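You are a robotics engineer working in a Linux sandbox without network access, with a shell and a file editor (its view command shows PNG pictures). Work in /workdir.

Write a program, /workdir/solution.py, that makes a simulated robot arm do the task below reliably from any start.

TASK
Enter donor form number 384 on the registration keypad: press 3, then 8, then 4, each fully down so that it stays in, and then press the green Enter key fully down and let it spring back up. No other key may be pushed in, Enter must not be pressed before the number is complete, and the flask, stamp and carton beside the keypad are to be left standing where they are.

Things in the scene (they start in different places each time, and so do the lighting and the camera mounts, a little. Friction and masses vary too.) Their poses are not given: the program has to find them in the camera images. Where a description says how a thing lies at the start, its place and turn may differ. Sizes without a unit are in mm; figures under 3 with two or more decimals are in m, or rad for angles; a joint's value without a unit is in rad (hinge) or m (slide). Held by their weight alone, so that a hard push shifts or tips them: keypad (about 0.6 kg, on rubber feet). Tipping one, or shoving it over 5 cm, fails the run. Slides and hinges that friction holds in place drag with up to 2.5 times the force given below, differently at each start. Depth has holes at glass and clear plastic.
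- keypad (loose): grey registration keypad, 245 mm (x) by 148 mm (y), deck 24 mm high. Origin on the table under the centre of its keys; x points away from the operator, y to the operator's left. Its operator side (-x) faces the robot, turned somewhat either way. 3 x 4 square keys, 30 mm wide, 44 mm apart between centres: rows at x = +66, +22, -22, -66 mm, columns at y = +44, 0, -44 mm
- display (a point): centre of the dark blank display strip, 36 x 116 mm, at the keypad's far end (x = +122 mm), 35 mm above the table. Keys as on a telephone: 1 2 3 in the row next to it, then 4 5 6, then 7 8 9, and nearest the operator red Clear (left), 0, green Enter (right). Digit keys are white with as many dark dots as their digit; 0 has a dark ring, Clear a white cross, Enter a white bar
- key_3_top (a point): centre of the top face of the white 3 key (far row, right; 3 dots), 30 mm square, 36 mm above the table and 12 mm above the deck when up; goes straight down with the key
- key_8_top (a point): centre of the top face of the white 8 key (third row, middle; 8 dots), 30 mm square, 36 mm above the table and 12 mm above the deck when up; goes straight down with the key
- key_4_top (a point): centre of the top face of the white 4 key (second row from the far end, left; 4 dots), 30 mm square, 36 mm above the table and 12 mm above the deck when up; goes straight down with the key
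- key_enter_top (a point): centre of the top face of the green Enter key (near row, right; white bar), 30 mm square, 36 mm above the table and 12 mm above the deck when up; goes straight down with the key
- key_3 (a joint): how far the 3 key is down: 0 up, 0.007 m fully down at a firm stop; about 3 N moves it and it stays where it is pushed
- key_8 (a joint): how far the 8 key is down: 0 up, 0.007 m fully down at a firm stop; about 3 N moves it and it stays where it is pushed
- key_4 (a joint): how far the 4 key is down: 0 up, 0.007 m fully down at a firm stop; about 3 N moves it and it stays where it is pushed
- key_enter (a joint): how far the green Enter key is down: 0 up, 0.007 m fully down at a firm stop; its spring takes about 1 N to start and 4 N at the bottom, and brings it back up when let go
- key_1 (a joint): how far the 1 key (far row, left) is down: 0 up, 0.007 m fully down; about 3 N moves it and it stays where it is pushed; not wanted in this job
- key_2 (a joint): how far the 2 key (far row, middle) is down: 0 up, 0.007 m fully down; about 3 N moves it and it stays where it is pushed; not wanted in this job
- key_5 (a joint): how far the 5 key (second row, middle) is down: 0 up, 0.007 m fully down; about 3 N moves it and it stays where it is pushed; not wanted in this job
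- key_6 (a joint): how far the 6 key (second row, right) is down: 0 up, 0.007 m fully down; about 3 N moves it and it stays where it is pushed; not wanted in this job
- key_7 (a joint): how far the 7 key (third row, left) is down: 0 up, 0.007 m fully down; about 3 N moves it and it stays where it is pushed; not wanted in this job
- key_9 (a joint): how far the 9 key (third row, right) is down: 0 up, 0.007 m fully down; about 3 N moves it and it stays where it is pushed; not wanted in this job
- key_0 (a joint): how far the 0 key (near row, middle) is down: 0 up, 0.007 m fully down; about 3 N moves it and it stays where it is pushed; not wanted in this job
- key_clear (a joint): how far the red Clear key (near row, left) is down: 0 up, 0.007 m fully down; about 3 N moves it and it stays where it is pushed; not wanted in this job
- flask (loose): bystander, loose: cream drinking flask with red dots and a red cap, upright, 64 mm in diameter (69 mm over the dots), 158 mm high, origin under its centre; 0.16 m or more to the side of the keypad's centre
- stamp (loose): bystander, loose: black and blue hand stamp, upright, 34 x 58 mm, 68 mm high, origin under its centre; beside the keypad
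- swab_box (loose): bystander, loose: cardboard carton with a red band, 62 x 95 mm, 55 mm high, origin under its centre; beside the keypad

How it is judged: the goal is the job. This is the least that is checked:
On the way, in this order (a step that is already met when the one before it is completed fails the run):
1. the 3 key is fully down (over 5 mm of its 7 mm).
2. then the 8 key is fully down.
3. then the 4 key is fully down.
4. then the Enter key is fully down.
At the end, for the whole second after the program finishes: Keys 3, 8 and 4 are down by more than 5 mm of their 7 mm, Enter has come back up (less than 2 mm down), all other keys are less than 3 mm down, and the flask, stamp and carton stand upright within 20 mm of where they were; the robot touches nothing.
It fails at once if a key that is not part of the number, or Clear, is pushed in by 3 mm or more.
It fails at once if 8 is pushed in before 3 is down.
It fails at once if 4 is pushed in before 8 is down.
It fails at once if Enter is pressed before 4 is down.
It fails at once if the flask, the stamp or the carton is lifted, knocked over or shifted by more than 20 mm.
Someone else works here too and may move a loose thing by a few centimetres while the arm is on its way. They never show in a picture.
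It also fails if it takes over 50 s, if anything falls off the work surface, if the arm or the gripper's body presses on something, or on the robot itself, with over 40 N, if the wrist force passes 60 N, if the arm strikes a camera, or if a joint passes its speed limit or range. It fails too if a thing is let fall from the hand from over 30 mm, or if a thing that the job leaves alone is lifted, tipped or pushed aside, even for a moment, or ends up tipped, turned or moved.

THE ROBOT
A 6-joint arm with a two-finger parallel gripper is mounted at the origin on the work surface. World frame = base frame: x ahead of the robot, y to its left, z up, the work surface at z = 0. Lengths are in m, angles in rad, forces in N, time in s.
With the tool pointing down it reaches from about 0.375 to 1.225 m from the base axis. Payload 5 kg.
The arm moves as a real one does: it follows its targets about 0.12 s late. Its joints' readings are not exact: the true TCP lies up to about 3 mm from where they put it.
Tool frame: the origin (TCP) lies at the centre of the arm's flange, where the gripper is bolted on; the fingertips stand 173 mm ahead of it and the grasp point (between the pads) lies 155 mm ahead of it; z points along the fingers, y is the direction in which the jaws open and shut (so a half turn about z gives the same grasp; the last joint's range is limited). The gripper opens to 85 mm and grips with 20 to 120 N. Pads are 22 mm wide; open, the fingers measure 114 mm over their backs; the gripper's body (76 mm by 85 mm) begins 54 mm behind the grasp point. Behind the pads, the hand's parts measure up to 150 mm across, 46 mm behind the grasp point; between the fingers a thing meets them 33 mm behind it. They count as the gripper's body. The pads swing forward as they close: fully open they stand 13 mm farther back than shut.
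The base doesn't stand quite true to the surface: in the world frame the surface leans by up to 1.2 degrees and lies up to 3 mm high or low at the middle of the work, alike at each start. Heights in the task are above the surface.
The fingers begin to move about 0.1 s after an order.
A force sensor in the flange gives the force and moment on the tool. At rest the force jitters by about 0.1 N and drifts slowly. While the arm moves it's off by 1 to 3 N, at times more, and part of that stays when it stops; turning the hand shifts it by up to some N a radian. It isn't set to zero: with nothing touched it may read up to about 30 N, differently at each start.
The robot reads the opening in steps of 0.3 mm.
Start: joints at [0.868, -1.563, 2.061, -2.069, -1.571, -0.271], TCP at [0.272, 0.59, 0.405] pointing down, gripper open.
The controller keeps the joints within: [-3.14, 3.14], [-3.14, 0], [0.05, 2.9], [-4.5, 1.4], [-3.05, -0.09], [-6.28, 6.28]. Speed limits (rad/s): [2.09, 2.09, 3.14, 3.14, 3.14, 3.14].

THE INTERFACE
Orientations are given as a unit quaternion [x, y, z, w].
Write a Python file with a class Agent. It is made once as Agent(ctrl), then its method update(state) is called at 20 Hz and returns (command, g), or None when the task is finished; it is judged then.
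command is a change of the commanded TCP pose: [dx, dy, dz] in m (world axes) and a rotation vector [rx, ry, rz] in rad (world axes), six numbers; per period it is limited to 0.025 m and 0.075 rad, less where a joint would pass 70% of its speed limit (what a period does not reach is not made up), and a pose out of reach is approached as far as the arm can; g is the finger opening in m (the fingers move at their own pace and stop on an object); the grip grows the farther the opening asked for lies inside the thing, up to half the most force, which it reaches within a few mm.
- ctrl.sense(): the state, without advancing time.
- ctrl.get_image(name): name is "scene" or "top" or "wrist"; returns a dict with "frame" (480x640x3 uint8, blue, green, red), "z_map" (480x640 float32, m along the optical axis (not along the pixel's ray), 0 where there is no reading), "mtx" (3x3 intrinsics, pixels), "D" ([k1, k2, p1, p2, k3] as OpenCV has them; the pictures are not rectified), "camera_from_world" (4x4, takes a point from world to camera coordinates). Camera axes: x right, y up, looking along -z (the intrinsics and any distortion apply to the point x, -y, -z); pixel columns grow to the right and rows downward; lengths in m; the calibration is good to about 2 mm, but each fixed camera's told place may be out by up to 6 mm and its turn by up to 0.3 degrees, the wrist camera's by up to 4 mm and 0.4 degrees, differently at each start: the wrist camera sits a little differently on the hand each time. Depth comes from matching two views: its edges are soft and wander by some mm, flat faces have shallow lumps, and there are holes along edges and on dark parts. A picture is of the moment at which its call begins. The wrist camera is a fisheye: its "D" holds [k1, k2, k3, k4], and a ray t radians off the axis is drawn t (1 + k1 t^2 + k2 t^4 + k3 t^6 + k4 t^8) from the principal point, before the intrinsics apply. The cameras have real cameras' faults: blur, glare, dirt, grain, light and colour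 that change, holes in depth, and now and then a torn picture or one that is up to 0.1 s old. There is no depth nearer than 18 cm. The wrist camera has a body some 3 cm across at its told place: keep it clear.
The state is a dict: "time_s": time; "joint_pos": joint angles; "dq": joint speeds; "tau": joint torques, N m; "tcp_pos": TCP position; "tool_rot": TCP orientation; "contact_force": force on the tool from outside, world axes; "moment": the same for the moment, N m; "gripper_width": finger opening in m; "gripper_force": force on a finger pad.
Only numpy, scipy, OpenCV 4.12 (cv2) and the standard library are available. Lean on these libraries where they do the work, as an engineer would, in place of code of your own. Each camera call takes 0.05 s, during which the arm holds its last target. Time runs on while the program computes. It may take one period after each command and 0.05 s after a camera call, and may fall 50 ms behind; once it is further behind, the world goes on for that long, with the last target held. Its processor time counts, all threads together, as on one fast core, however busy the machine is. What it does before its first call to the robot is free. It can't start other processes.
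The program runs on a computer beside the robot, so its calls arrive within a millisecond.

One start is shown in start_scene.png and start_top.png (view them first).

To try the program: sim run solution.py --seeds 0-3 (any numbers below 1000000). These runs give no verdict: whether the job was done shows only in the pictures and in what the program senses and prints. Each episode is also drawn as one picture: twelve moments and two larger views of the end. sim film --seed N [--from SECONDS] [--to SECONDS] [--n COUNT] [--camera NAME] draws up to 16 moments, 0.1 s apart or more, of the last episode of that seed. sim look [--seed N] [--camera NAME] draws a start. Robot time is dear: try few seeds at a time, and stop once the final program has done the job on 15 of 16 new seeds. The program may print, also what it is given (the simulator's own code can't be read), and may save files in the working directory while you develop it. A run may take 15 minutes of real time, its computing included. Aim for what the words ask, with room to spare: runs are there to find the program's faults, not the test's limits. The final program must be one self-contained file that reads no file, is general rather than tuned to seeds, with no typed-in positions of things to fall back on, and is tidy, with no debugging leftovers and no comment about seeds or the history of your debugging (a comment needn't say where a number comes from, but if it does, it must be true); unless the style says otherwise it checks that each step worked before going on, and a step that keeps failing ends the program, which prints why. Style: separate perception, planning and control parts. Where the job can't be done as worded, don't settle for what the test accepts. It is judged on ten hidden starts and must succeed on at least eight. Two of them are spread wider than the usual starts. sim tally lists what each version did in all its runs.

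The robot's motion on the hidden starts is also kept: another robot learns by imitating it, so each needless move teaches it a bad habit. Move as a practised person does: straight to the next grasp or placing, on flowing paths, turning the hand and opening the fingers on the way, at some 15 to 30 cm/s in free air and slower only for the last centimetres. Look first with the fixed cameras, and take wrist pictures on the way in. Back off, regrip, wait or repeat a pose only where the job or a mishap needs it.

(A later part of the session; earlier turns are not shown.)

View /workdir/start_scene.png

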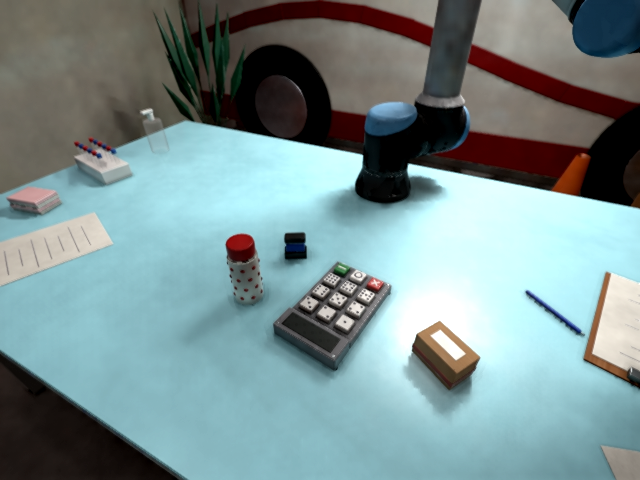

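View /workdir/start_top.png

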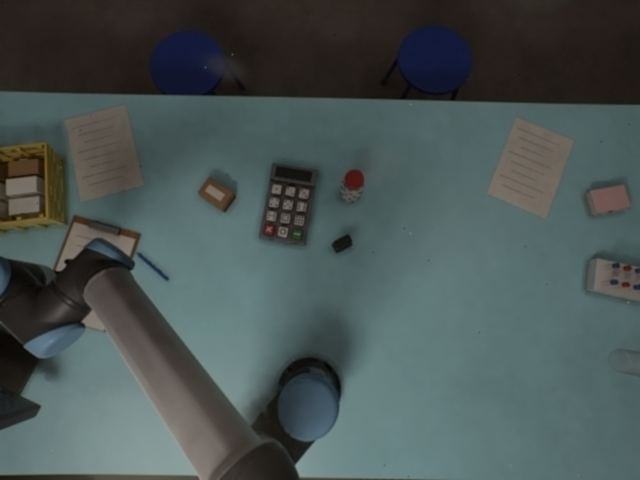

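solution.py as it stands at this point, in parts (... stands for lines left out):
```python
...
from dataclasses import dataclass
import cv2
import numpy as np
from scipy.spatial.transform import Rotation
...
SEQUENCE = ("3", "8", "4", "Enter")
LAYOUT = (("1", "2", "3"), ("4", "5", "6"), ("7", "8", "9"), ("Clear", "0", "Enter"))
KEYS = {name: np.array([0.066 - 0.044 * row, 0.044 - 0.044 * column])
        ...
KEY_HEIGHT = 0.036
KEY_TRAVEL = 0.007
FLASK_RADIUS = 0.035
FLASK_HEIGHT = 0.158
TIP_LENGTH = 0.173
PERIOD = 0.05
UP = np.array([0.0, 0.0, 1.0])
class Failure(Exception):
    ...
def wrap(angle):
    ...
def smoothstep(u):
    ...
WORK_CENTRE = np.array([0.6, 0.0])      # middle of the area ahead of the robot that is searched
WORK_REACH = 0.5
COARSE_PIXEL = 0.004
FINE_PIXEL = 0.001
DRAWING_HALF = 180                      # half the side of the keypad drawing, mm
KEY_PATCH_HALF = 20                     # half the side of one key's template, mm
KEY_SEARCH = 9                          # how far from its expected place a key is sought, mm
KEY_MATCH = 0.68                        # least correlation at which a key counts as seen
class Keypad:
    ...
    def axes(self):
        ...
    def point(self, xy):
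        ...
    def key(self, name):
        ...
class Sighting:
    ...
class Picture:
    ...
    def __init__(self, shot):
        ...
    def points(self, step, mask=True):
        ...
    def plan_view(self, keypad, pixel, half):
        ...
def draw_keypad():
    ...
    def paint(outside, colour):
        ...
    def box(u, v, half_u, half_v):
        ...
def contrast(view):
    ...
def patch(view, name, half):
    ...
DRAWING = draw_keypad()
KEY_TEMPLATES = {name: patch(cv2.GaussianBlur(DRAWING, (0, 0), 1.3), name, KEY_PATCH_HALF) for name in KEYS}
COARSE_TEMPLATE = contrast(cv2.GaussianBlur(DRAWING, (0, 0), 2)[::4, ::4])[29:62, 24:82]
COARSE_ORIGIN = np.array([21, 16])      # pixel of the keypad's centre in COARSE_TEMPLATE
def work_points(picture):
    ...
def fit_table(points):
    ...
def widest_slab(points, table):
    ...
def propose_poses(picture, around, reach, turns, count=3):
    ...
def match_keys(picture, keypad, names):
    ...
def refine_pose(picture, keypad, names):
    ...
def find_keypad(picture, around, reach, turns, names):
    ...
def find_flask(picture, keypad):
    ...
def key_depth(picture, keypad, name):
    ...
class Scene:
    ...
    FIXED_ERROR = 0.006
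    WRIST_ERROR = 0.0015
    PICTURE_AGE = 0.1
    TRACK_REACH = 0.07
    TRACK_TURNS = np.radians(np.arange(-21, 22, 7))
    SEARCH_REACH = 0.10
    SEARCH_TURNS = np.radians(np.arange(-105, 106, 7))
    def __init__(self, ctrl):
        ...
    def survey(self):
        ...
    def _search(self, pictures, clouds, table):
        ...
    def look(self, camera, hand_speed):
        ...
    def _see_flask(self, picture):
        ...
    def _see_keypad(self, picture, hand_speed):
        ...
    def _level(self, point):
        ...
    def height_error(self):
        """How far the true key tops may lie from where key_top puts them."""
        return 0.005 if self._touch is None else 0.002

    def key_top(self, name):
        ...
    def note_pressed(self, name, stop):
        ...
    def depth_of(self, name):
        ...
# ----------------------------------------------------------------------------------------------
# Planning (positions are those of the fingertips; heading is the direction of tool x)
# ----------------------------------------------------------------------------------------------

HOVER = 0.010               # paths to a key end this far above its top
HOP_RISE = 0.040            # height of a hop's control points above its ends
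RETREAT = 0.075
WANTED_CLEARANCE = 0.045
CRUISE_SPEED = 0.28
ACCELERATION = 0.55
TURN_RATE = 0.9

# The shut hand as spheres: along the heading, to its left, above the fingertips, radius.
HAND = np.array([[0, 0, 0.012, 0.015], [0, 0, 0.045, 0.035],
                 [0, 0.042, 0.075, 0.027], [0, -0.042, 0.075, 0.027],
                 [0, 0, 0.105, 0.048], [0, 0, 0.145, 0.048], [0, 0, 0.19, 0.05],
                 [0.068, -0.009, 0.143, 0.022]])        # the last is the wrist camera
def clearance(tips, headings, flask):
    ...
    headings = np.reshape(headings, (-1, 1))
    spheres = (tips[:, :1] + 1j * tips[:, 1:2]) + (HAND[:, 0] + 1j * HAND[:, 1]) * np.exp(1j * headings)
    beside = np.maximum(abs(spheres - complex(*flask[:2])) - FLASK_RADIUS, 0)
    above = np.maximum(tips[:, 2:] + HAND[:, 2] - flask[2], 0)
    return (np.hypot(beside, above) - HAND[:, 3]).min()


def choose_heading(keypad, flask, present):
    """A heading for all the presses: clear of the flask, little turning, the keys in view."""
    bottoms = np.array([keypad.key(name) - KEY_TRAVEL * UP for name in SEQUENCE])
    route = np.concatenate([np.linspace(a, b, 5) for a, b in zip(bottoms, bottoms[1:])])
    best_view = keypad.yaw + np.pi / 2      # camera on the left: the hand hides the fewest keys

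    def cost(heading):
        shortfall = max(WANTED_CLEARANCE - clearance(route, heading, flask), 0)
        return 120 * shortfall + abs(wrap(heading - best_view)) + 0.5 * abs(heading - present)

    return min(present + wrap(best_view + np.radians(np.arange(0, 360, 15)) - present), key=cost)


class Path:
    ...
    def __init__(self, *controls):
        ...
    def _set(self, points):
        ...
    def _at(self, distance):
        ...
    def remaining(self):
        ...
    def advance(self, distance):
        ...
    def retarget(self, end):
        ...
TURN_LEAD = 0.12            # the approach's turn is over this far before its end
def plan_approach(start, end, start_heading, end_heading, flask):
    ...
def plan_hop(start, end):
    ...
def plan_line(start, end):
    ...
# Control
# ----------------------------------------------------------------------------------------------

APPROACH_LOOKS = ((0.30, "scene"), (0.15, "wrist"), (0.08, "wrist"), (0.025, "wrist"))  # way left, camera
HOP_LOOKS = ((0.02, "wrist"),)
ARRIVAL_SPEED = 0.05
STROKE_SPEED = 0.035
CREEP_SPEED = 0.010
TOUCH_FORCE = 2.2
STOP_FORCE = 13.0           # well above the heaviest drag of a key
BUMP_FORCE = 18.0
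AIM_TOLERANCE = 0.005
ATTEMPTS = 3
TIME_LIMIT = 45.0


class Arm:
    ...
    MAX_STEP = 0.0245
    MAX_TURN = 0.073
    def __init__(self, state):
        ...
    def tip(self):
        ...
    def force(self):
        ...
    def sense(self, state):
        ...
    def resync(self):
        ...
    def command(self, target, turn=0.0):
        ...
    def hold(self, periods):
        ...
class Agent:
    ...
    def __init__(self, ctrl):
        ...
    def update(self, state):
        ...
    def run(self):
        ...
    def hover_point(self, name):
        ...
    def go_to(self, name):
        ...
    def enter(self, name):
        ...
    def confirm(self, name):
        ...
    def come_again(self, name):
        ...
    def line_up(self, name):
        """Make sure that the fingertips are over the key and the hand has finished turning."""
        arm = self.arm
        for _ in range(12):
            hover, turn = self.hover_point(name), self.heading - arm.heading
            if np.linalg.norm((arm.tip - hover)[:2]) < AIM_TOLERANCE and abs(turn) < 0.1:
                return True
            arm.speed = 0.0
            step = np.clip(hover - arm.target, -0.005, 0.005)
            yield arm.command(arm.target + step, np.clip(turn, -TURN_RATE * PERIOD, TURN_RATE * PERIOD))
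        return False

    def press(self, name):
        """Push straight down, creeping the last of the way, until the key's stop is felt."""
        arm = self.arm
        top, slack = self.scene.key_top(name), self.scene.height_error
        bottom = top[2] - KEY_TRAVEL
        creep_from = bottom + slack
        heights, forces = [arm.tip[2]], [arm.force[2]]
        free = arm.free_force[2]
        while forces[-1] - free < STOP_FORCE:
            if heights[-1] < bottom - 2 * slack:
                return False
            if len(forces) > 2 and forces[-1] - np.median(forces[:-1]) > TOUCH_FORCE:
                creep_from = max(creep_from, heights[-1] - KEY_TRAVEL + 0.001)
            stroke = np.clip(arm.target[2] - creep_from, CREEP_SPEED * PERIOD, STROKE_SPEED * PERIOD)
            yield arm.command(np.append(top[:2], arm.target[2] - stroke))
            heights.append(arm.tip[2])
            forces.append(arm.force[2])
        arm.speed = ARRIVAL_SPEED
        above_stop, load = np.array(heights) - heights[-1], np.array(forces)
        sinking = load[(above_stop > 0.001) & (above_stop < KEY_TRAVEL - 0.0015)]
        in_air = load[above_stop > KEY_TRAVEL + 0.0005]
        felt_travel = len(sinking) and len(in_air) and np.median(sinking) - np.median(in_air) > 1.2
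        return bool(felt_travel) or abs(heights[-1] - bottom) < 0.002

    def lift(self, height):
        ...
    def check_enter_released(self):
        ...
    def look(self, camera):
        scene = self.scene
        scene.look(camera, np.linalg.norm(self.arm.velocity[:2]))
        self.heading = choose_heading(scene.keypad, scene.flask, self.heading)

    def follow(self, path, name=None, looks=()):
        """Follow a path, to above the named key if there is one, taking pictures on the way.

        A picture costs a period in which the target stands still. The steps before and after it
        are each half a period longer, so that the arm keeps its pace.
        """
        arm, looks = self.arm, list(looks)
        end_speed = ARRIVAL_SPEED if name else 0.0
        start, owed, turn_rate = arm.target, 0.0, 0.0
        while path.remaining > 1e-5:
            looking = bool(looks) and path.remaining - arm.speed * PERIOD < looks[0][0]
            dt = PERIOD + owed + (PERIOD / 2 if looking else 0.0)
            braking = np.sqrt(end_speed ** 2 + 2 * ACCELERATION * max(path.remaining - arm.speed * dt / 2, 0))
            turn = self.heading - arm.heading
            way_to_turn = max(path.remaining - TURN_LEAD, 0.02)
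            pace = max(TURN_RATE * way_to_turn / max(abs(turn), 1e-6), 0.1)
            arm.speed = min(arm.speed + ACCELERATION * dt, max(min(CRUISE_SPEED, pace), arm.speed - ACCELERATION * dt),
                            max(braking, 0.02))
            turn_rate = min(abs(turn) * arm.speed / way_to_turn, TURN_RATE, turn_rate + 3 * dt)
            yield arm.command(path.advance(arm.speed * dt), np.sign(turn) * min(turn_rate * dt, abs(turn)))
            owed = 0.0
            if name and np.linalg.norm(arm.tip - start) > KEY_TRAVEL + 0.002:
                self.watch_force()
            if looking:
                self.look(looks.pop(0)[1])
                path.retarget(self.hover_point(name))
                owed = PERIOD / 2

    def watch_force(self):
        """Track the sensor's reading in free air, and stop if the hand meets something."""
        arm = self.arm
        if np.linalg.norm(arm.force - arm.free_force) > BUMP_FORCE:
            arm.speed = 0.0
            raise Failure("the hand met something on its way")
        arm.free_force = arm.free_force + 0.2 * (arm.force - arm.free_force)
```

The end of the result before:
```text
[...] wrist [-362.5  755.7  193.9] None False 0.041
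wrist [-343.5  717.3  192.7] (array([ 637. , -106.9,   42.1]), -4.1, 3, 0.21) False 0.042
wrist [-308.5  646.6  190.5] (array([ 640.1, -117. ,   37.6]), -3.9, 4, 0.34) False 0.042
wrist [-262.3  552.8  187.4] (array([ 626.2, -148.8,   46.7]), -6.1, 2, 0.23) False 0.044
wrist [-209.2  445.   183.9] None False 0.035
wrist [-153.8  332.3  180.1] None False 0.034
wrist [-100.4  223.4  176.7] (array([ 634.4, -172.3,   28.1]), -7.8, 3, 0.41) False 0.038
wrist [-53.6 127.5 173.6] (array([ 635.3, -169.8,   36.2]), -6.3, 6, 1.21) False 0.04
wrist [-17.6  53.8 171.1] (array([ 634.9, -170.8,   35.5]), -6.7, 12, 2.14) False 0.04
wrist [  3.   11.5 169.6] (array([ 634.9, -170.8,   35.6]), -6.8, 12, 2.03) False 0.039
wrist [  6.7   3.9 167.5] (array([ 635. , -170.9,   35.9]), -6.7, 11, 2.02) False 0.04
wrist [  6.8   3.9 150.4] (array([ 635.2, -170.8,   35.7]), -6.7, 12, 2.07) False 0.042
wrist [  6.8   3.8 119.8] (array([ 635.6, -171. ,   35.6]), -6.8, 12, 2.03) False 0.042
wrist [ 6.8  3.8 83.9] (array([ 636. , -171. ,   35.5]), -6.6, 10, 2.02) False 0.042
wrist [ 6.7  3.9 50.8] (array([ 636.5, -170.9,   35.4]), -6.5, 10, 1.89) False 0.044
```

```bash
cd /workdir; mkdir -p logs; cat > dev.py <<'E'
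import sys; sys.path.insert(0,'/workdir')
import solution as S, numpy as np, pickle
np.set_printoptions(precision=1,suppress=True,linewidth=200)
class Tap:
    def __init__(s,c): s.c=c;s.ims=[]
    def sense(s): return s.c.sense()
    def get_image(s,n):
        st=s.c.sense();im=s.c.get_image(n);s.ims.append((n,st,im));return im
class Agent(S.Agent):
    def __init__(s,c):
        s.tap=Tap(c);s.log=[];super().__init__(s.tap)
    def look(s,cam):
        a=s.scene.keypad;f=s.scene.flask;super().look(cam);b=s.scene.keypad;g=s.scene.flask
        if not s.scene.confirmed or np.linalg.norm((b.centre-a.centre)[:2])>.009 or (f is not None and np.linalg.norm(f-g)>.015):
            print(f"  {s.arm.state['time_s']:.2f} {cam} ok={s.scene.confirmed} shift",(b.centre-a.centre)*1e3,round(np.degrees(b.yaw-a.yaw),1),'flask',(g-f)*1e3 if f is not None else None,'tip-key3',(s.arm.tip-b.key('3'))*1e3)
    def press(s,n):
        top=s.scene.key_top(n);t=s.arm.state['time_s'];i=len(s.log);e=(s.arm.tip-top)*1e3
        r=yield from super().press(n)
        print(f"{n}: {r} t {t:.2f}-{s.arm.state['time_s']:.2f} entry",e,'stop err',(s.arm.tip-top)*1e3+[0,0,7]);return r
    def update(s,st):
        r=super().update(st);s.log.append((st,s.arm.target.copy(),s.arm.heading))
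        if r is None:
            k=s.scene.keypad
            for n in('wrist','scene','top'):s.tap.get_image(n)
            p=S.Picture(s.tap.ims[-3][2]);g=S.refine_pose(p,k,[n for n in S.KEYS if n not in S.SEQUENCE])
            if g: print('depths',{n:(lambda d:d and round(float(d)*1e3,1))(S.key_depth(p,g.keypad,n)) for n in S.KEYS})
            tips=np.array([l[0]['tcp_pos']-[0,0,.173] for l in s.log])
            print('keypad',k.centre*1e3,round(np.degrees(k.yaw)),'heading',round(np.degrees(s.heading-k.yaw)),'flask clearance',round(1e3*S.clearance(tips,[l[2] for l in s.log],s.scene.flask)))
            pickle.dump((s.log,s.tap.ims[:28],k),open(f'/workdir/logs/{k.centre[0]*1e3:.0f}_{k.centre[1]*1e3:.0f}.pkl','wb'))
        return r
E
sim run dev.py --seeds 0-3
```

```text
seed 0: ran (12.0 s, 0.1 s of it while the program computed)
  peaks (forces smoothed over 0.04 s; joint_speed as a share of its limit): {'wrist_N': 23.08, 'joint_speed': 0.27}
  printed:
    3: True t 3.85-4.85 entry [-0.6  0.9 17.2] stop err [ 0.1 -0.1 -0.2]
    8: True t 5.65-6.45 entry [ 3.5 -2.2 17.6] stop err [ 0.1 -0.1 -0.2]
    4: True t 7.15-7.95 entry [-1.8 -1.6 16.7] stop err [ 0.1 -0.1 -0.1]
    Enter: True t 8.85-9.65 entry [ 3.   2.2 16.3] stop err [ 0.1 -0.2 -0.1]
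    Number entered
    depths {'1': 1.1, '2': 1.1, '3': 6.8, '4': 6.1, '5': -0.8, '6': -0.7, '7': -2.3, '8': 3.8, '9': -1.9, 'Clear': -9.9, '0': -0.2, 'Enter': -1.0}
    keypad [ 575.7 -119.3   33.9] -7 heading 90 flask clearance 51
seed 1: ran (10.53 s, 0.08 s of it while the program computed)
  peaks (forces smoothed over 0.04 s; joint_speed as a share of its limit): {'wrist_N': 24.87, 'joint_speed': 0.46}
  printed:
    3: True t 2.48-3.48 entry [-0.5  0.5 18.3] stop err [ 0.2 -0.  -0. ]
    8: True t 4.28-5.03 entry [ 3.7  2.3 17.6] stop err [ 0.1 -0.1  0.3]
    4: True t 5.73-6.53 entry [ 0.7 -2.3 16.6] stop err [ 0.1 -0.  -0.2]
    Enter: True t 7.43-8.18 entry [-0.6  3.7 16.3] stop err [ 0.1 -0.1  0.3]
    Number entered
    depths {'1': 0.9, '2': 0.7, '3': 7.6, '4': 6.7, '5': -0.8, '6': -0.4, '7': -0.7, '8': 3.3, '9': -1.1, 'Clear': -4.2, '0': -0.2, 'Enter': 0.6}
    keypad [535.2 266.2  27.2] 57 heading 75 flask clearance 50
seed 2: ran (11.33 s, 0.08 s of it while the program computed)
  peaks (forces smoothed over 0.04 s; joint_speed as a share of its limit): {'wrist_N': 35.84, 'joint_speed': 0.28}
  printed:
    3: True t 3.33-4.23 entry [-0.3  0.8 16.4] stop err [ 0.1 -0.1  0.9]
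    8: True t 5.03-5.83 entry [ 3.9 -1.7 17.7] stop err [ 0.2 -0.1 -0.1]
    4: True t 6.53-7.33 entry [-1.4 -1.7 16.7] stop err [ 0.2 -0.1 -0.1]
    Enter: True t 8.23-8.98 entry [ 2.9  2.7 16.3] stop err [ 0.1 -0.1  0.3]
    Number entered
    depths {'1': 0.5, '2': 0.3, '3': 6.9, '4': 6.7, '5': -0.2, '6': -0.2, '7': -0.3, '8': 5.1, '9': -0.7, 'Clear': -5.3, '0': -1.0, 'Enter': 2.4}
    keypad [538.2  24.5  30.4] -1 heading 90 flask clearance 68
seed 3: ran (12.23 s, 0.08 s of it while the program computed)
  peaks (forces smoothed over 0.04 s; joint_speed as a share of its limit): {'wrist_N': 29.45, 'joint_speed': 0.31}
  printed:
    3: True t 3.93-5.13 entry [-0.2  1.1 17.3] stop err [ 0.1 -0.2 -2.1]
    8: True t 5.93-6.68 entry [ 4.  -1.8 17.7] stop err [ 0.1 -0.2  0.4]
    4: True t 7.38-8.18 entry [-1.4 -1.9 16.6] stop err [ 0.2 -0.2 -0.1]
    Enter: True t 9.08-9.88 entry [ 2.9  2.5 16.4] stop err [ 0.1 -0.2 -0.2]
    Number entered
    depths {'1': 0.5, '2': 0.6, '3': 7.1, '4': 6.5, '5': -0.1, '6': -0.2, '7': 0.0, '8': 5.3, '9': -1.2, 'Clear': -5.8, '0': -2.4, 'Enter': -0.3}
    keypad [ 490.6 -192.9   36.8] 2 heading 90 flask clearance 74
seed 0 drawn, picture: /workdir/pics/film_15_0.png
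seed 1 drawn, picture: /workdir/pics/film_15_1.png
seed 2 drawn, picture: /workdir/pics/film_15_2.png
seed 3 drawn, picture: /workdir/pics/film_15_3.png
4 run
```

View /workdir/pics/film_15_1.png

```bash
cd /workdir; cat > v5.py <<'E'
from solution import *
import pickle,glob,sys
np.set_printoptions(precision=1,suppress=True,linewidth=200)
fs=sys.argv[1:]
rows=[]
for f in fs:
    log,ims,k=pickle.load(open(f,'rb'))
    w=[Picture(i[2]) for i in ims if i[0]=='wrist']
    rows.append(np.hstack([p.plan_view(k,.0008,160) for p in w[:7]]))
log,ims,k=pickle.load(open(fs[0],'rb'))
P=np.array([l[0]['tcp_pos'] for l in log]);T=np.array([l[0]['time_s'] for l in log])
for i,(st,p,h) in enumerate(log[:150]):
    if i: print(f"{T[i]:.2f} v {np.linalg.norm(P[i]-P[i-1])/(T[i]-T[i-1])*1e3:4.0f}",(P[i]-[0,0,.173]-k.centre)*1e3,round(np.degrees(h)),st['contact_force'])
W=max(r.shape[1] for r in rows)
cv2.imwrite('a.png',np.vstack([np.pad(r,((0,0),(0,W-r.shape[1]),(0,0))) for r in rows]))
E
ls logs; python3 v5.py logs/538* logs/535* logs/576* logs/49*
```

View /workdir/a.png

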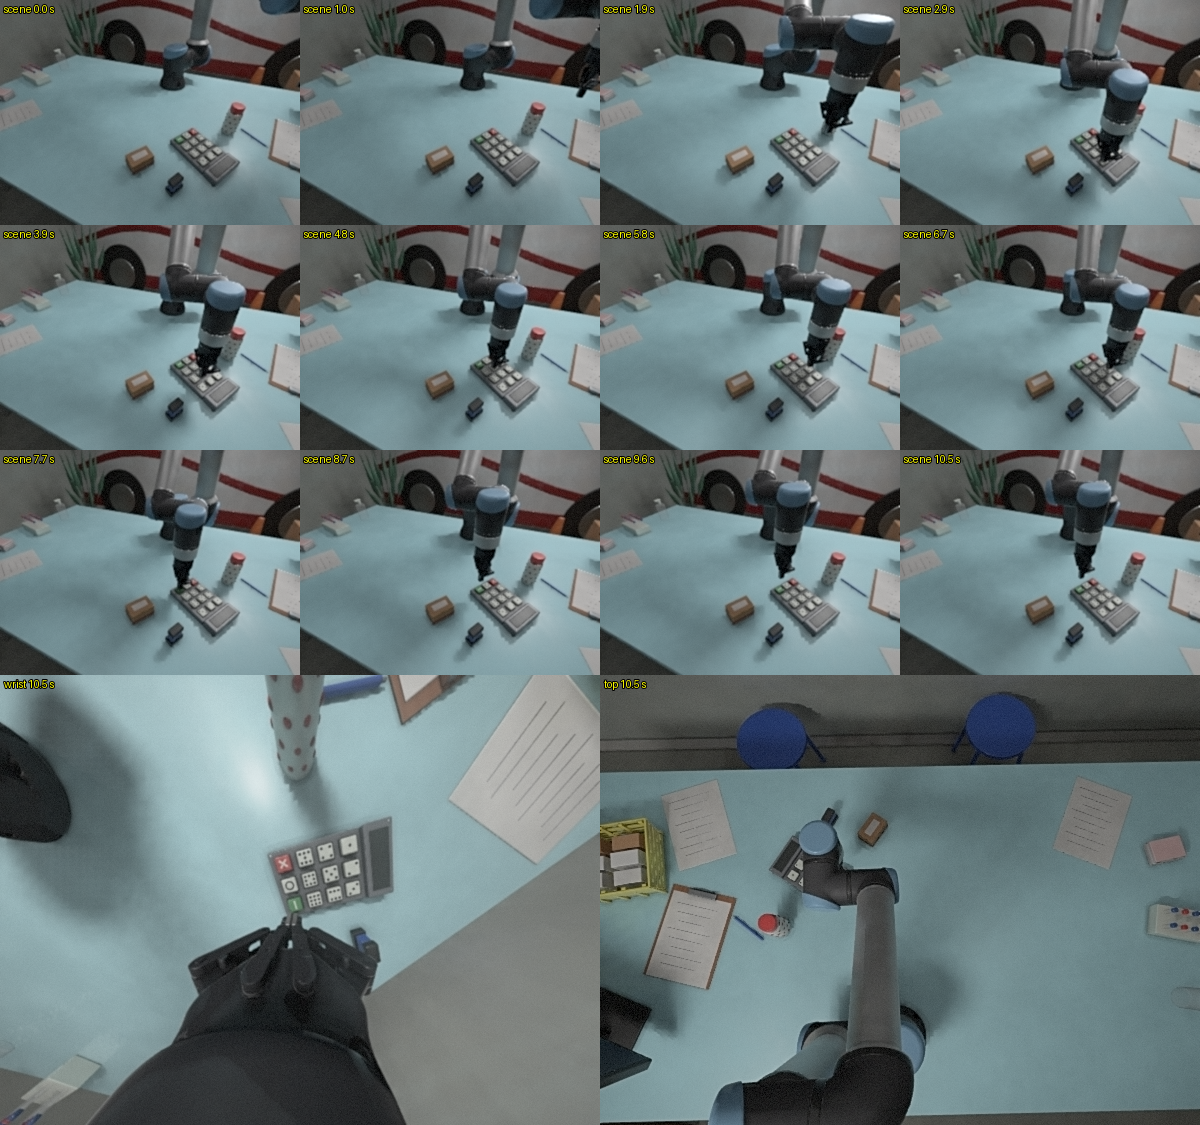

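```text
491_-193.pkl
535_266.pkl
538_25.pkl
576_-119.pkl
0.23 v    0 [-266.1  565.8  201.3] 65 [-0.4 -1.7 -7.9]
0.28 v    8 [-265.9  565.4  201.3] 66 [-0.8 -1.5 -8. ]
0.33 v   26 [-265.3  564.3  201.3] 66 [-0.7 -1.2 -8.2]
0.38 v   49 [-264.1  562.1  201.4] 66 [-1.  -1.2 -8.3]
0.43 v   75 [-262.3  558.8  201.3] 66 [-1.1 -1.2 -8.6]
0.48 v  101 [-259.9  554.4  201.3] 67 [-0.6 -0.4 -8. ]
0.53 v  129 [-256.8  548.7  201.2] 67 [-0.6 -1.  -7.7]
0.58 v  156 [-253.   541.9  201.2] 68 [-0.  -0.6 -7.5]
0.63 v  184 [-248.5  533.9  201.1] 68 [-1.9  0.2 -8. ]
0.68 v  211 [-243.4  524.6  200.9] 69 [-0.3 -0.5 -7. ]
0.73 v  239 [-237.6  514.2  200.7] 69 [-0.6 -1.6 -7.9]
0.78 v  259 [-231.4  502.9  200.3] 70 [-1.2 -2.  -7. ]
0.83 v  271 [-224.8  491.   200. ] 70 [-0.4 -2.1 -7.2]
0.88 v  276 [-218.2  478.9  199.5] 71 [ 1.  -2.  -6.7]
0.93 v  278 [-211.5  466.7  198.9] 71 [-0.9 -2.2 -7.7]
0.98 v  280 [-204.8  454.5  198.2] 72 [-1.1 -1.2 -6.1]
1.03 v  279 [-198.   442.3  197.5] 72 [-0.1 -1.6 -7.1]
1.08 v  280 [-191.3  430.   196.7] 73 [ 0.  -2.6 -8. ]
1.13 v  279 [-184.6  417.8  195.8] 73 [-0.2 -2.5 -6.6]
1.18 v  280 [-177.9  405.5  194.9] 74 [-1.6 -2.6 -8.4]
1.23 v  280 [-171.2  393.3  193.8] 74 [-1.2 -2.4 -7.4]
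1.28 v  280 [-164.5  381.1  192.7] 75 [-0.3 -3.3 -7.8]
1.33 v  280 [-157.7  368.8  191.5] 76 [-0.  -2.6 -9.4]
1.38 v  280 [-151.1  356.6  190.2] 76 [-0.3 -2.1 -9.4]
1.43 v  280 [-144.4  344.4  188.9] 77 [ 0.2 -1.9 -9.2]
1.48 v  280 [-137.7  332.2  187.4] 77 [ 0.7 -1.7 -9.3]
1.53 v  280 [-131.   320.   185.9] 78 [ 0.2 -0.8 -9.7]
1.58 v  280 [-124.3  307.8  184.3] 78 [-0.5 -0.  -7.8]
1.63 v  280 [-117.6  295.7  182.6] 79 [ 0.1 -1.8 -8.4]
1.68 v  280 [-111.   283.5  180.7] 79 [-0.2 -1.8 -8.5]
1.73 v  280 [-104.3  271.3  178.8] 80 [-0.4 -1.8 -8.2]
1.78 v  279 [-97.6 259.2 176.8] 80 [-0.1 -1.  -8.5]
1.83 v  280 [-91.  247.1 174.7] 81 [ 0.8 -1.4 -8.4]
1.88 v  279 [-84.3 235.  172.5] 81 [-0.1 -1.5 -6.5]
1.93 v  280 [-77.7 222.9 170.1] 82 [-2.2 -1.5 -7.8]
1.98 v  281 [-71.  210.8 167.6] 82 [-1.5 -0.6 -8.2]
2.03 v  279 [-64.4 198.7 165.1] 83 [-0.5 -0.7 -7.8]
2.08 v  282 [-57.8 186.6 162.3] 84 [-0.6 -0.  -7.5]
2.18 v  284 [-44.5 162.3 156.3] 85 [ 0.   1.2 -7.8]
2.23 v  250 [-38.7 151.6 153.5] 85 [-1.3  0.5 -7.8]
2.28 v  285 [-32.  139.5 150.1] 86 [ 1.4 -1.8 -7.8]
2.33 v  287 [-25.3 127.3 146.5] 86 [ 0.3 -0.8 -8.3]
2.38 v  284 [-18.7 115.3 142.7] 87 [-1.8 -1.7 -7.6]
2.43 v  282 [-12.2 103.5 138.7] 87 [-1.1 -1.2 -7.3]
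2.48 v  281 [ -5.8  91.7 134.4] 88 [-0.6 -1.5 -7.2]
2.53 v  280 [  0.6  80.1 130. ] 89 [-0.3 -1.4 -6.9]
2.58 v  283 [  6.9  68.4 125.1] 89 [-1.2  0.3 -6.5]
2.68 v  284 [ 19.5  45.4 114.2] 89 [-1.6 -1.1 -7.8]
2.73 v  248 [ 24.9  35.5 109. ] 89 [ 0.4  0.4 -8.5]
2.78 v  285 [ 31.   24.4 102.6] 89 [-0.3 -0.5 -9.1]
2.83 v  290 [37.  13.3 95.3] 89 [-1.9  0.3 -7.8]
2.93 v  287 [48.1 -7.4 78.9] 89 [-0.9 -0.5 -7.7]
2.98 v  239 [ 52.4 -15.4  71.1] 89 [ 0.  -1.6 -6.3]
3.03 v  258 [ 56.6 -23.3  61.8] 89 [ 0.8 -2.5 -6.7]
3.08 v  240 [ 60.  -29.9  52.4] 89 [ 0.4 -1.9 -7.3]
3.18 v  198 [ 64.1 -38.4  34.9] 89 [ 0.2 -2.4 -8. ]
3.23 v  134 [ 65.1 -40.6  28.7] 89 [ 0.6 -3.5 -7.6]
3.28 v  127 [ 65.6 -42.2  22.5] 89 [ 0.4 -2.1 -8.7]
3.33 v  103 [ 65.9 -43.1  17.5] 89 [ 0.6 -2.4 -8.2]
3.38 v   69 [ 65.9 -43.6  14.1] 89 [-0.2 -1.8 -7.9]
3.43 v   46 [ 65.9 -43.8  11.8] 89 [-0.2 -1.3 -7.6]
3.48 v   37 [ 66.  -43.9   9.9] 89 [-0.2 -1.4 -7.2]
3.53 v   35 [ 66.1 -43.9   8.1] 89 [ 0.7 -1.5 -7.2]
3.58 v   35 [ 66.1 -43.9   6.4] 89 [ 0.1 -1.7 -7. ]
3.63 v   35 [ 66.1 -43.9   4.7] 89 [-0.1 -1.7 -7.2]
3.68 v   35 [ 66.1 -43.9   2.9] 89 [-0.4 -2.4 -7. ]
3.73 v   32 [ 66.1 -43.9   1.3] 89 [-1.8 -1.8 -3.9]
3.78 v   25 [ 66.1 -43.9   0. ] 89 [-1.9 -1.3 -3.7]
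3.83 v   18 [ 66.1 -43.9  -0.8] 89 [-1.9 -1.5 -3.6]
3.88 v   14 [ 66.1 -43.9  -1.5] 89 [-1.9 -1.6 -3.5]
3.93 v   11 [ 66.1 -43.9  -2.1] 89 [-1.7 -1.8 -3.7]
3.98 v   11 [ 66.1 -44.   -2.6] 89 [-1.7 -1.8 -3.8]
4.03 v   11 [ 66.1 -43.9  -3.2] 89 [-1.6 -2.3 -4.1]
4.08 v   10 [ 66.1 -44.   -3.6] 89 [-1.7 -2.6 -3.8]
4.13 v   10 [ 66.1 -44.   -4.1] 89 [-2.  -2.4 -3.7]
4.18 v   10 [ 66.1 -44.   -4.6] 89 [-2.5 -2.4 -3.5]
4.23 v    8 [ 66.2 -44.   -5.1] 89 [-8.2 -0.9 10.2]
4.28 v    4 [ 66.2 -44.   -5.2] 89 [-13.    0.6  20.6]
4.33 v   14 [ 66.1 -43.9  -4.5] 89 [ 0.9 -1.6 -8.7]
4.38 v   47 [ 65.6 -43.6  -2.2] 89 [-0.  -1.8 -9. ]
4.43 v   86 [ 64.6 -43.2   2. ] 89 [ 0.4 -2.  -9. ]
4.48 v  118 [ 62.6 -42.1   7.4] 89 [ 0.3 -1.7 -7.9]
4.53 v  146 [ 58.8 -40.2  13.4] 89 [ 0.1 -2.2 -7.5]
4.58 v  173 [ 53.3 -37.4  19.4] 89 [ 1.2 -2.3 -7.6]
4.63 v  200 [ 45.7 -33.4  24.6] 89 [ 1.3 -2.5 -6.1]
4.68 v  227 [ 36.3 -28.5  28.6] 89 [ 0.5 -2.6 -5.5]
4.73 v  240 [ 25.8 -23.1  30.9] 89 [ 1.4 -2.2 -5.2]
4.78 v  234 [ 15.4 -17.8  31.6] 89 [-0.  -1.2 -6.9]
4.83 v  218 [  5.8 -12.8  30.9] 89 [ 0.8 -0.9 -6.4]
4.93 v  183 [-9.9 -4.8 25.7] 89 [-1.9 -1.  -7.9]
4.98 v  116 [-14.3  -2.6  22.8] 89 [-0.4 -1.8 -8.5]
5.03 v  108 [-17.8  -1.   19. ] 89 [-1.5 -1.2 -8.7]
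5.08 v   86 [-20.   -0.   15.4] 89 [-0.3 -1.4 -8.9]
5.13 v   59 [-20.9   0.5  12.7] 89 [-0.6 -2.  -8. ]
5.18 v   46 [-21.4   0.6  10.4] 89 [-0.1 -1.9 -8.1]
5.23 v   38 [-21.5   0.7   8.5] 89 [-0.  -1.5 -7.7]
5.28 v   38 [-21.6   0.7   6.7] 89 [-0.1 -1.6 -7.2]
5.33 v   35 [-21.6   0.7   4.9] 89 [-0.1 -1.5 -7.7]
5.38 v   35 [-21.6   0.8   3.2] 89 [-0.4 -1.3 -7.9]
5.43 v   35 [-21.6   0.7   1.4] 89 [-0.9 -1.1 -4.3]
5.48 v   34 [-21.6   0.7  -0.3] 89 [-1.8 -1.2 -4.7]
5.53 v   31 [-21.6   0.7  -1.8] 89 [-1.7 -1.8 -4.6]
5.58 v   22 [-21.6   0.7  -2.9] 89 [-1.8 -1.6 -4.3]
5.63 v   16 [-21.6   0.7  -3.7] 89 [-1.5 -2.2 -4.5]
5.68 v   13 [-21.6   0.7  -4.4] 89 [-1.2 -2.7 -4.6]
5.73 v   11 [-21.6   0.7  -4.9] 89 [-1.3 -2.7 -4.4]
5.78 v   10 [-21.6   0.7  -5.4] 89 [-3.  -2.4  0.5]
5.83 v    8 [-21.5   0.7  -5.8] 89 [-12.3  -0.1  20.3]
5.88 v    3 [-21.4   0.7  -5.9] 89 [-18.6   1.1  32.5]
5.93 v   14 [-21.5   0.7  -5.2] 89 [-1.2 -3.1 -8.1]
5.98 v   47 [-21.5   1.   -2.9] 89 [-0.3 -1.8 -9.2]
6.03 v   84 [-21.    1.5   1.3] 89 [-1.3 -1.5 -8.1]
6.08 v  118 [-19.7   2.7   6.9] 89 [-1.8 -2.5 -8.4]
6.13 v  146 [-17.3   5.   13.4] 89 [-1.5 -3.  -8.3]
6.18 v  172 [-13.3   8.9  20. ] 89 [-1.8 -1.9 -7.4]
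6.23 v  194 [-7.5 14.3 25.5] 89 [-1.1 -2.7 -6.7]
6.28 v  200 [-0.6 20.8 28.9] 89 [-0.5 -2.3 -6.5]
6.33 v  189 [ 6.1 27.3 29.7] 89 [-0.1 -1.  -6.3]
6.43 v  156 [16.7 37.7 24.8] 89 [ 0.7 -1.  -7.3]
6.48 v  105 [19.4 40.6 21.3] 89 [ 0.8 -0.5 -6.6]
6.53 v   96 [21.1 42.3 17.1] 89 [ 1.9 -1.7 -7.9]
6.58 v   71 [21.9 43.3 13.8] 89 [ 0.5 -1.7 -8.5]
6.63 v   48 [22.3 43.7 11.4] 89 [-0.6 -1.9 -7.8]
6.68 v   41 [22.4 43.9  9.4] 89 [-0.2 -1.5 -8.2]
6.73 v   37 [22.6 43.9  7.6] 89 [ 0.7 -1.5 -7.8]
6.78 v   36 [22.6 44.   5.8] 89 [ 0.3 -1.7 -7.7]
6.83 v   35 [22.6 44.   4.1] 89 [ 0.3 -1.6 -7. ]
6.88 v   35 [22.6 44.   2.3] 89 [ 0.4 -1.6 -6.8]
6.93 v   35 [22.6 44.   0.6] 89 [-1.  -1.3 -1.6]
6.98 v   33 [22.7 44.  -1.1] 89 [-2.7 -1.9 -1.2]
7.03 v   31 [22.6 44.  -2.6] 89 [-2.8 -1.7 -1.7]
7.08 v   22 [22.6 44.  -3.7] 89 [-2.9 -2.  -1.7]
7.13 v   16 [22.6 44.  -4.5] 89 [-2.6 -2.3 -1.6]
7.18 v   12 [22.6 44.  -5.1] 89 [-3.2 -2.3 -1.4]
7.23 v   11 [22.6 43.9 -5.7] 89 [-3.3 -2.6 -1.4]
7.28 v   10 [22.6 43.9 -6.2] 89 [-3.6 -2.7 -1.3]
7.33 v    8 [22.7 44.  -6.6] 89 [-10.6  -1.3  14.9]
7.38 v    4 [22.8 43.9 -6.8] 89 [-16.3  -0.3  26.4]
7.43 v   15 [22.6 43.8 -6. ] 89 [ 0.2 -1.7 -8.3]
7.48 v   47 [22.1 43.5 -3.8] 89 [ 0.3 -1.3 -9.2]
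7.53 v   86 [21.2 42.6  0.3] 89 [ 1.  -1.2 -8.5]
7.58 v  119 [19.3 40.7  5.6] 89 [ 1.5 -1.  -7.5]
7.63 v  147 [16.  37.4 11.3] 89 [ 1.4 -0.7 -8.1]
7.68 v  174 [11.3 32.6 16.8] 89 [ 1.3 -1.5 -7.2]
7.73 v  202 [ 5.1 26.4 21.8] 89 [ 0.6 -0.5 -8.1]
7.78 v  230 [-2.5 18.8 26. ] 89 [-0.7 -0.6 -8.1]
7.83 v  252 [-11.2  10.2  29.2] 89 [-0.3 -3.2 -7.3]
7.88 v  261 [-20.4   1.2  31. ] 89 [-0.8 -2.9 -6.4]
7.93 v  254 [-29.5  -7.6  31.7] 89 [-1.2 -2.2 -7.2]
```

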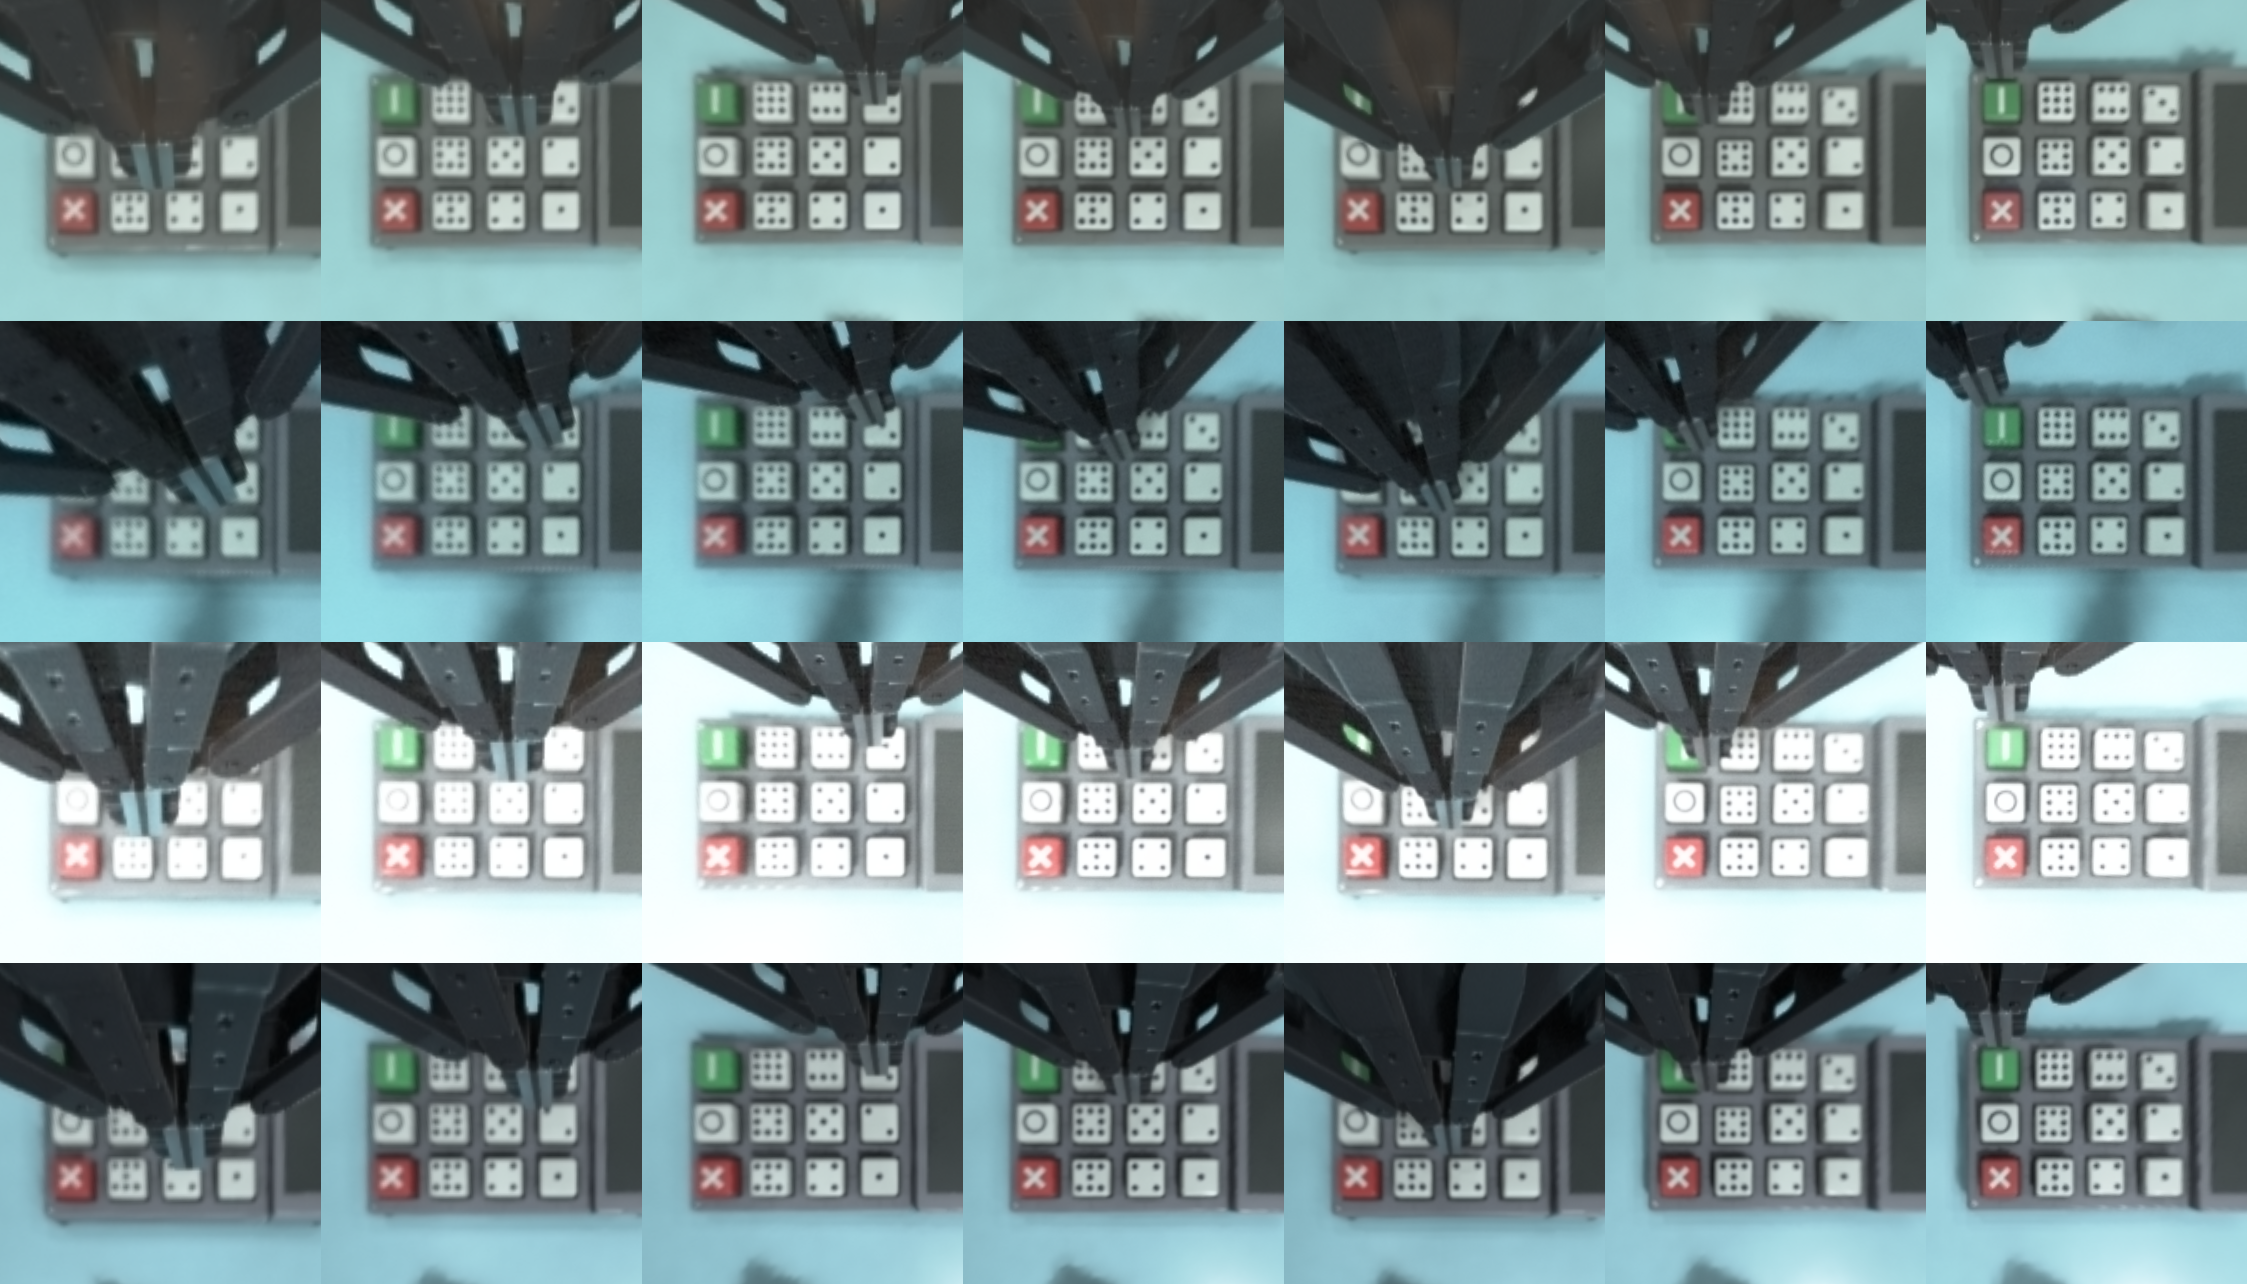

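```bash
cd /workdir; python3 - <<'E'
s=open('solution.py').read()
def rep(a,b):
    global s
    assert s.count(a)==1,a
    s=s.replace(a,b)
rep("CREEP_SPEED = 0.010","CREEP_SPEED = 0.007")
rep("STOP_FORCE = 13.0 ","STOP_FORCE = 12.0 ")
rep("return 0.005 if self._touch is None else 0.002","return 0.004 if self._touch is None else 0.0015")
rep("if heights[-1] < bottom - 2 * slack:","if heights[-1] < bottom - slack - 0.003:")
rep("WANTED_CLEARANCE = 0.045\n","WANTED_CLEARANCE = 0.045\nLEAST_CLEARANCE = 0.025\n")
rep('''def choose_heading(keypad, flask, present):
    """A heading for all the presses: clear of the flask, little turning, the keys in view."""
    bottoms = np.array([keypad.key(name) - KEY_TRAVEL * UP for name in SEQUENCE])
    route = np.concatenate([np.linspace(a, b, 5) for a, b in zip(bottoms, bottoms[1:])])
''','''def typing_clearance(keypad, heading, flask):
    """Least gap between the hand and the flask on the way from key to key."""
    bottoms = np.array([keypad.key(name) - KEY_TRAVEL * UP for name in SEQUENCE])
    return clearance(np.linspace(bottoms[:-1], bottoms[1:], 5).reshape(-1, 3), heading, flask)


def choose_heading(keypad, flask, present):
    """A heading for all the presses: clear of the flask, little turning, the keys in view."""
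''')
rep("clearance(route, heading, flask), 0)","typing_clearance(keypad, heading, flask), 0)")
rep('''        scene = self.scene
        scene.look(camera, np.linalg.norm(self.arm.velocity[:2]))
        self.heading = choose_heading(scene.keypad, scene.flask, self.heading)
''','''        """Take a picture, and turn the hand differently if the flask has come too close."""
        scene = self.scene
        scene.look(camera, np.linalg.norm(self.arm.velocity[:2]))
        if typing_clearance(scene.keypad, self.heading, scene.flask) < LEAST_CLEARANCE:
            self.heading = choose_heading(scene.keypad, scene.flask, self.heading)
''')
rep("for _ in range(12):","for _ in range(24):")
rep("                self.watch_force()\n","                yield from self.watch_force()\n")
rep('''            arm.speed = 0.0
            raise Failure("the hand met''','''            arm.speed = 0.0
            yield arm.command(arm.tip)
            raise Failure("the hand met''')
open('solution.py','w').write(s)
s=open('dev.py').read()
a=s.index("            p=S.Picture(s.tap.ims[-3]");b=s.index("            tips=")
s=s[:a]+'''            for cam,im in(('wrist',-3),('scene',-2)):
                p=S.Picture(s.tap.ims[im][2]);S.KEY_SEARCH=13;S.KEY_MATCH=.6
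                g=S.find_keypad(p,k,.03,[0.],[n for n in S.KEYS if n not in S.SEQUENCE])
                if g: print(cam,'depth',' '.join(f"{n}:{d*1e3:.1f}" for n in S.KEYS if (d:=S.key_depth(p,g.keypad,n)) is not None and (cam=='scene' or n not in('Clear','0'))))
            S.KEY_SEARCH=9;S.KEY_MATCH=.68
'''+s[b:]
s=s.replace('''print(f"{n}: {r} t {t:.2f}-{s.arm.state['time_s']:.2f} entry",e,'stop err',(s.arm.tip-top)*1e3+[0,0,7]);return r''','''s.rep.append(f"{n}:{'' if r else 'FAIL'} t{t:.2f} dz {(s.arm.tip-top)[2]*1e3+7:.1f}");return r''').replace("s.log=[];","s.log=[];s.rep=[];").replace("            k=s.scene.keypad\n","            k=s.scene.keypad;print(' | '.join(s.rep))\n")
open('dev.py','w').write(s)
E
sim run dev.py --seeds 4-11 | grep -v 'drawn\|printed'
```

```text
seed 4: ran (11.39 s, 0.19 s of it while the program computed)
  peaks (forces smoothed over 0.04 s; joint_speed as a share of its limit): {'wrist_N': 23.75, 'joint_speed': 0.26}
    Number entered
    3: t3.52 dz 4.1 | 8: t4.92 dz 0.0 | 4: t6.42 dz 0.1 | Enter: t8.12 dz -0.3
    wrist depth 1:0.6 2:0.9 3:7.1 4:6.6 5:-1.4 6:-0.2 7:-2.7 8:5.4 9:-0.9 Enter:-4.1
    scene depth 1:2.5 2:-0.0 3:5.7 4:8.1 5:-0.1 6:-0.3 7:0.3 8:6.2 9:-0.3 Clear:-0.9 0:-0.7
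    keypad [589.3   3.   27.9] -24 heading 90 flask clearance 53
seed 5: ran (10.93 s, 0.18 s of it while the program computed)
  peaks (forces smoothed over 0.04 s; joint_speed as a share of its limit): {'wrist_N': 26.97, 'joint_speed': 0.28}
    Number entered
    3: t2.87 dz 2.3 | 8: t4.47 dz 0.0 | 4: t5.97 dz 0.1 | Enter: t7.67 dz -0.3
    wrist depth 1:1.5 2:0.6 3:6.4 4:6.1 5:-0.8 6:-0.8 7:-2.3 8:3.5 9:-1.4 Enter:-1.4
    scene depth 1:1.1 2:0.9 3:6.7 4:7.3 5:0.1 6:-0.0 7:0.4 8:6.4 9:-0.3 Clear:-1.1 0:-0.7
    keypad [528.2 208.5  26. ] -22 heading 90 flask clearance 52
seed 6: ran (12.46 s, 0.16 s of it while the program computed)
  peaks (forces smoothed over 0.04 s; joint_speed as a share of its limit): {'wrist_N': 26.37, 'joint_speed': 0.32}
    Number entered
    3: t3.76 dz -2.7 | 8: t6.06 dz 0.4 | 4: t7.51 dz -0.3 | Enter: t9.26 dz 0.1
    wrist depth 1:1.2 2:1.1 3:6.4 4:5.2 5:-0.7 6:-1.1 7:-4.6 8:4.2 9:-1.5 Enter:-2.7
    scene depth 1:-0.1 2:0.3 3:6.8 4:6.5 5:0.4 7:0.8 8:7.0 Clear:-0.7
    keypad [ 468.1 -132.5   36.9] -17 heading 90 flask clearance 96
seed 7: ran (11.66 s, 0.11 s of it while the program computed)
  peaks (forces smoothed over 0.04 s; joint_speed as a share of its limit): {'wrist_N': 23.25, 'joint_speed': 0.28}
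    Number entered
    3: t3.36 dz 0.1 | 8: t5.26 dz -0.0 | 4: t6.76 dz -0.2 | Enter: t8.51 dz 0.1
    wrist depth 1:1.0 2:0.3 3:6.1 4:6.5 5:-0.2 6:-0.6 7:-0.6 8:5.1 9:-1.2 Enter:0.3
    scene depth 1:0.7 2:0.3 3:5.8 4:6.3 5:-0.5 6:2.3 7:-0.3 8:5.9 9:4.5 Clear:0.9 0:-0.4 Enter:1.8
    keypad [586.4  49.   30.9] -48 heading 90 flask clearance 78
seed 8: ran (11.16 s, 0.16 s of it while the program computed)
  peaks (forces smoothed over 0.04 s; joint_speed as a share of its limit): {'wrist_N': 25.03, 'joint_speed': 0.34}
    Number entered
    3: t2.73 dz -0.6 | 8: t4.73 dz 0.4 | 4: t6.18 dz -0.0 | Enter: t7.88 dz -0.3
    wrist depth 1:0.5 2:0.6 3:7.2 4:6.7 5:-0.8 6:-0.2 7:-2.9 8:5.0 9:-0.6 Enter:-3.4
    scene depth 1:-0.3 2:-0.4 3:5.6 4:6.6 5:0.2 6:-0.2 7:0.5 8:6.7 9:0.3 Clear:-2.3 0:-0.3
    keypad [514.8 210.8  28.8] 18 heading 90 flask clearance 82
seed 9: ran (12.04 s, 0.14 s of it while the program computed)
  peaks (forces smoothed over 0.04 s; joint_speed as a share of its limit): {'wrist_N': 29.5, 'joint_speed': 0.27}
    Number entered
    3: t3.64 dz -0.5 | 8: t5.64 dz 0.2 | 4: t7.14 dz -0.2 | Enter: t8.89 dz 0.4
    wrist depth 1:0.9 2:0.7 3:7.2 4:6.2 5:-0.6 6:-0.3 7:-1.3 8:4.4 9:-1.3 Enter:1.6
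    scene depth 1:-0.3 2:-0.2 3:5.8 4:6.4 5:-0.1 6:0.3 7:0.9 8:6.4 9:0.5 Clear:-1.1
    keypad [557.6 -52.3  33.6] 17 heading 90 flask clearance 69
seed 10: ran (11.49 s, 0.14 s of it while the program computed)
  peaks (forces smoothed over 0.04 s; joint_speed as a share of its limit): {'wrist_N': 25.0, 'joint_speed': 0.28}
    Number entered
    3: t3.44 dz 2.0 | 8: t5.09 dz 0.1 | 4: t6.59 dz -0.3 | Enter: t8.34 dz 0.4
    wrist depth 1:1.5 2:0.8 3:6.7 4:5.7 5:-0.7 6:-0.9 7:-3.8 8:3.1 9:-1.7 Enter:-2.0
    scene depth 1:0.2 2:0.3 3:6.2 4:7.1 5:0.1 6:0.3 7:0.5 8:6.7 9:0.3 Clear:-1.2 0:-0.4
    keypad [546.2   6.6  29.6] -8 heading 90 flask clearance 49
seed 11: ran (11.36 s, 0.11 s of it while the program computed)
  peaks (forces smoothed over 0.04 s; joint_speed as a share of its limit): {'wrist_N': 22.02, 'joint_speed': 0.3}
    Number entered
    3: t3.46 dz 2.9 | 8: t4.96 dz -0.0 | 4: t6.46 dz 0.0 | Enter: t8.16 dz -0.3
    wrist depth 1:0.4 2:0.2 3:6.7 4:5.5 5:-0.4 6:-0.2 7:-2.7 8:5.7 9:0.0 Enter:-1.3
    scene depth 1:0.7 2:-0.1 3:6.3 4:6.7 5:0.2 6:-0.5 7:0.1 8:6.0 Clear:-0.1 0:-0.0
    keypad [532.6  -7.   29.8] -34 heading 90 flask clearance 91
8 run
```

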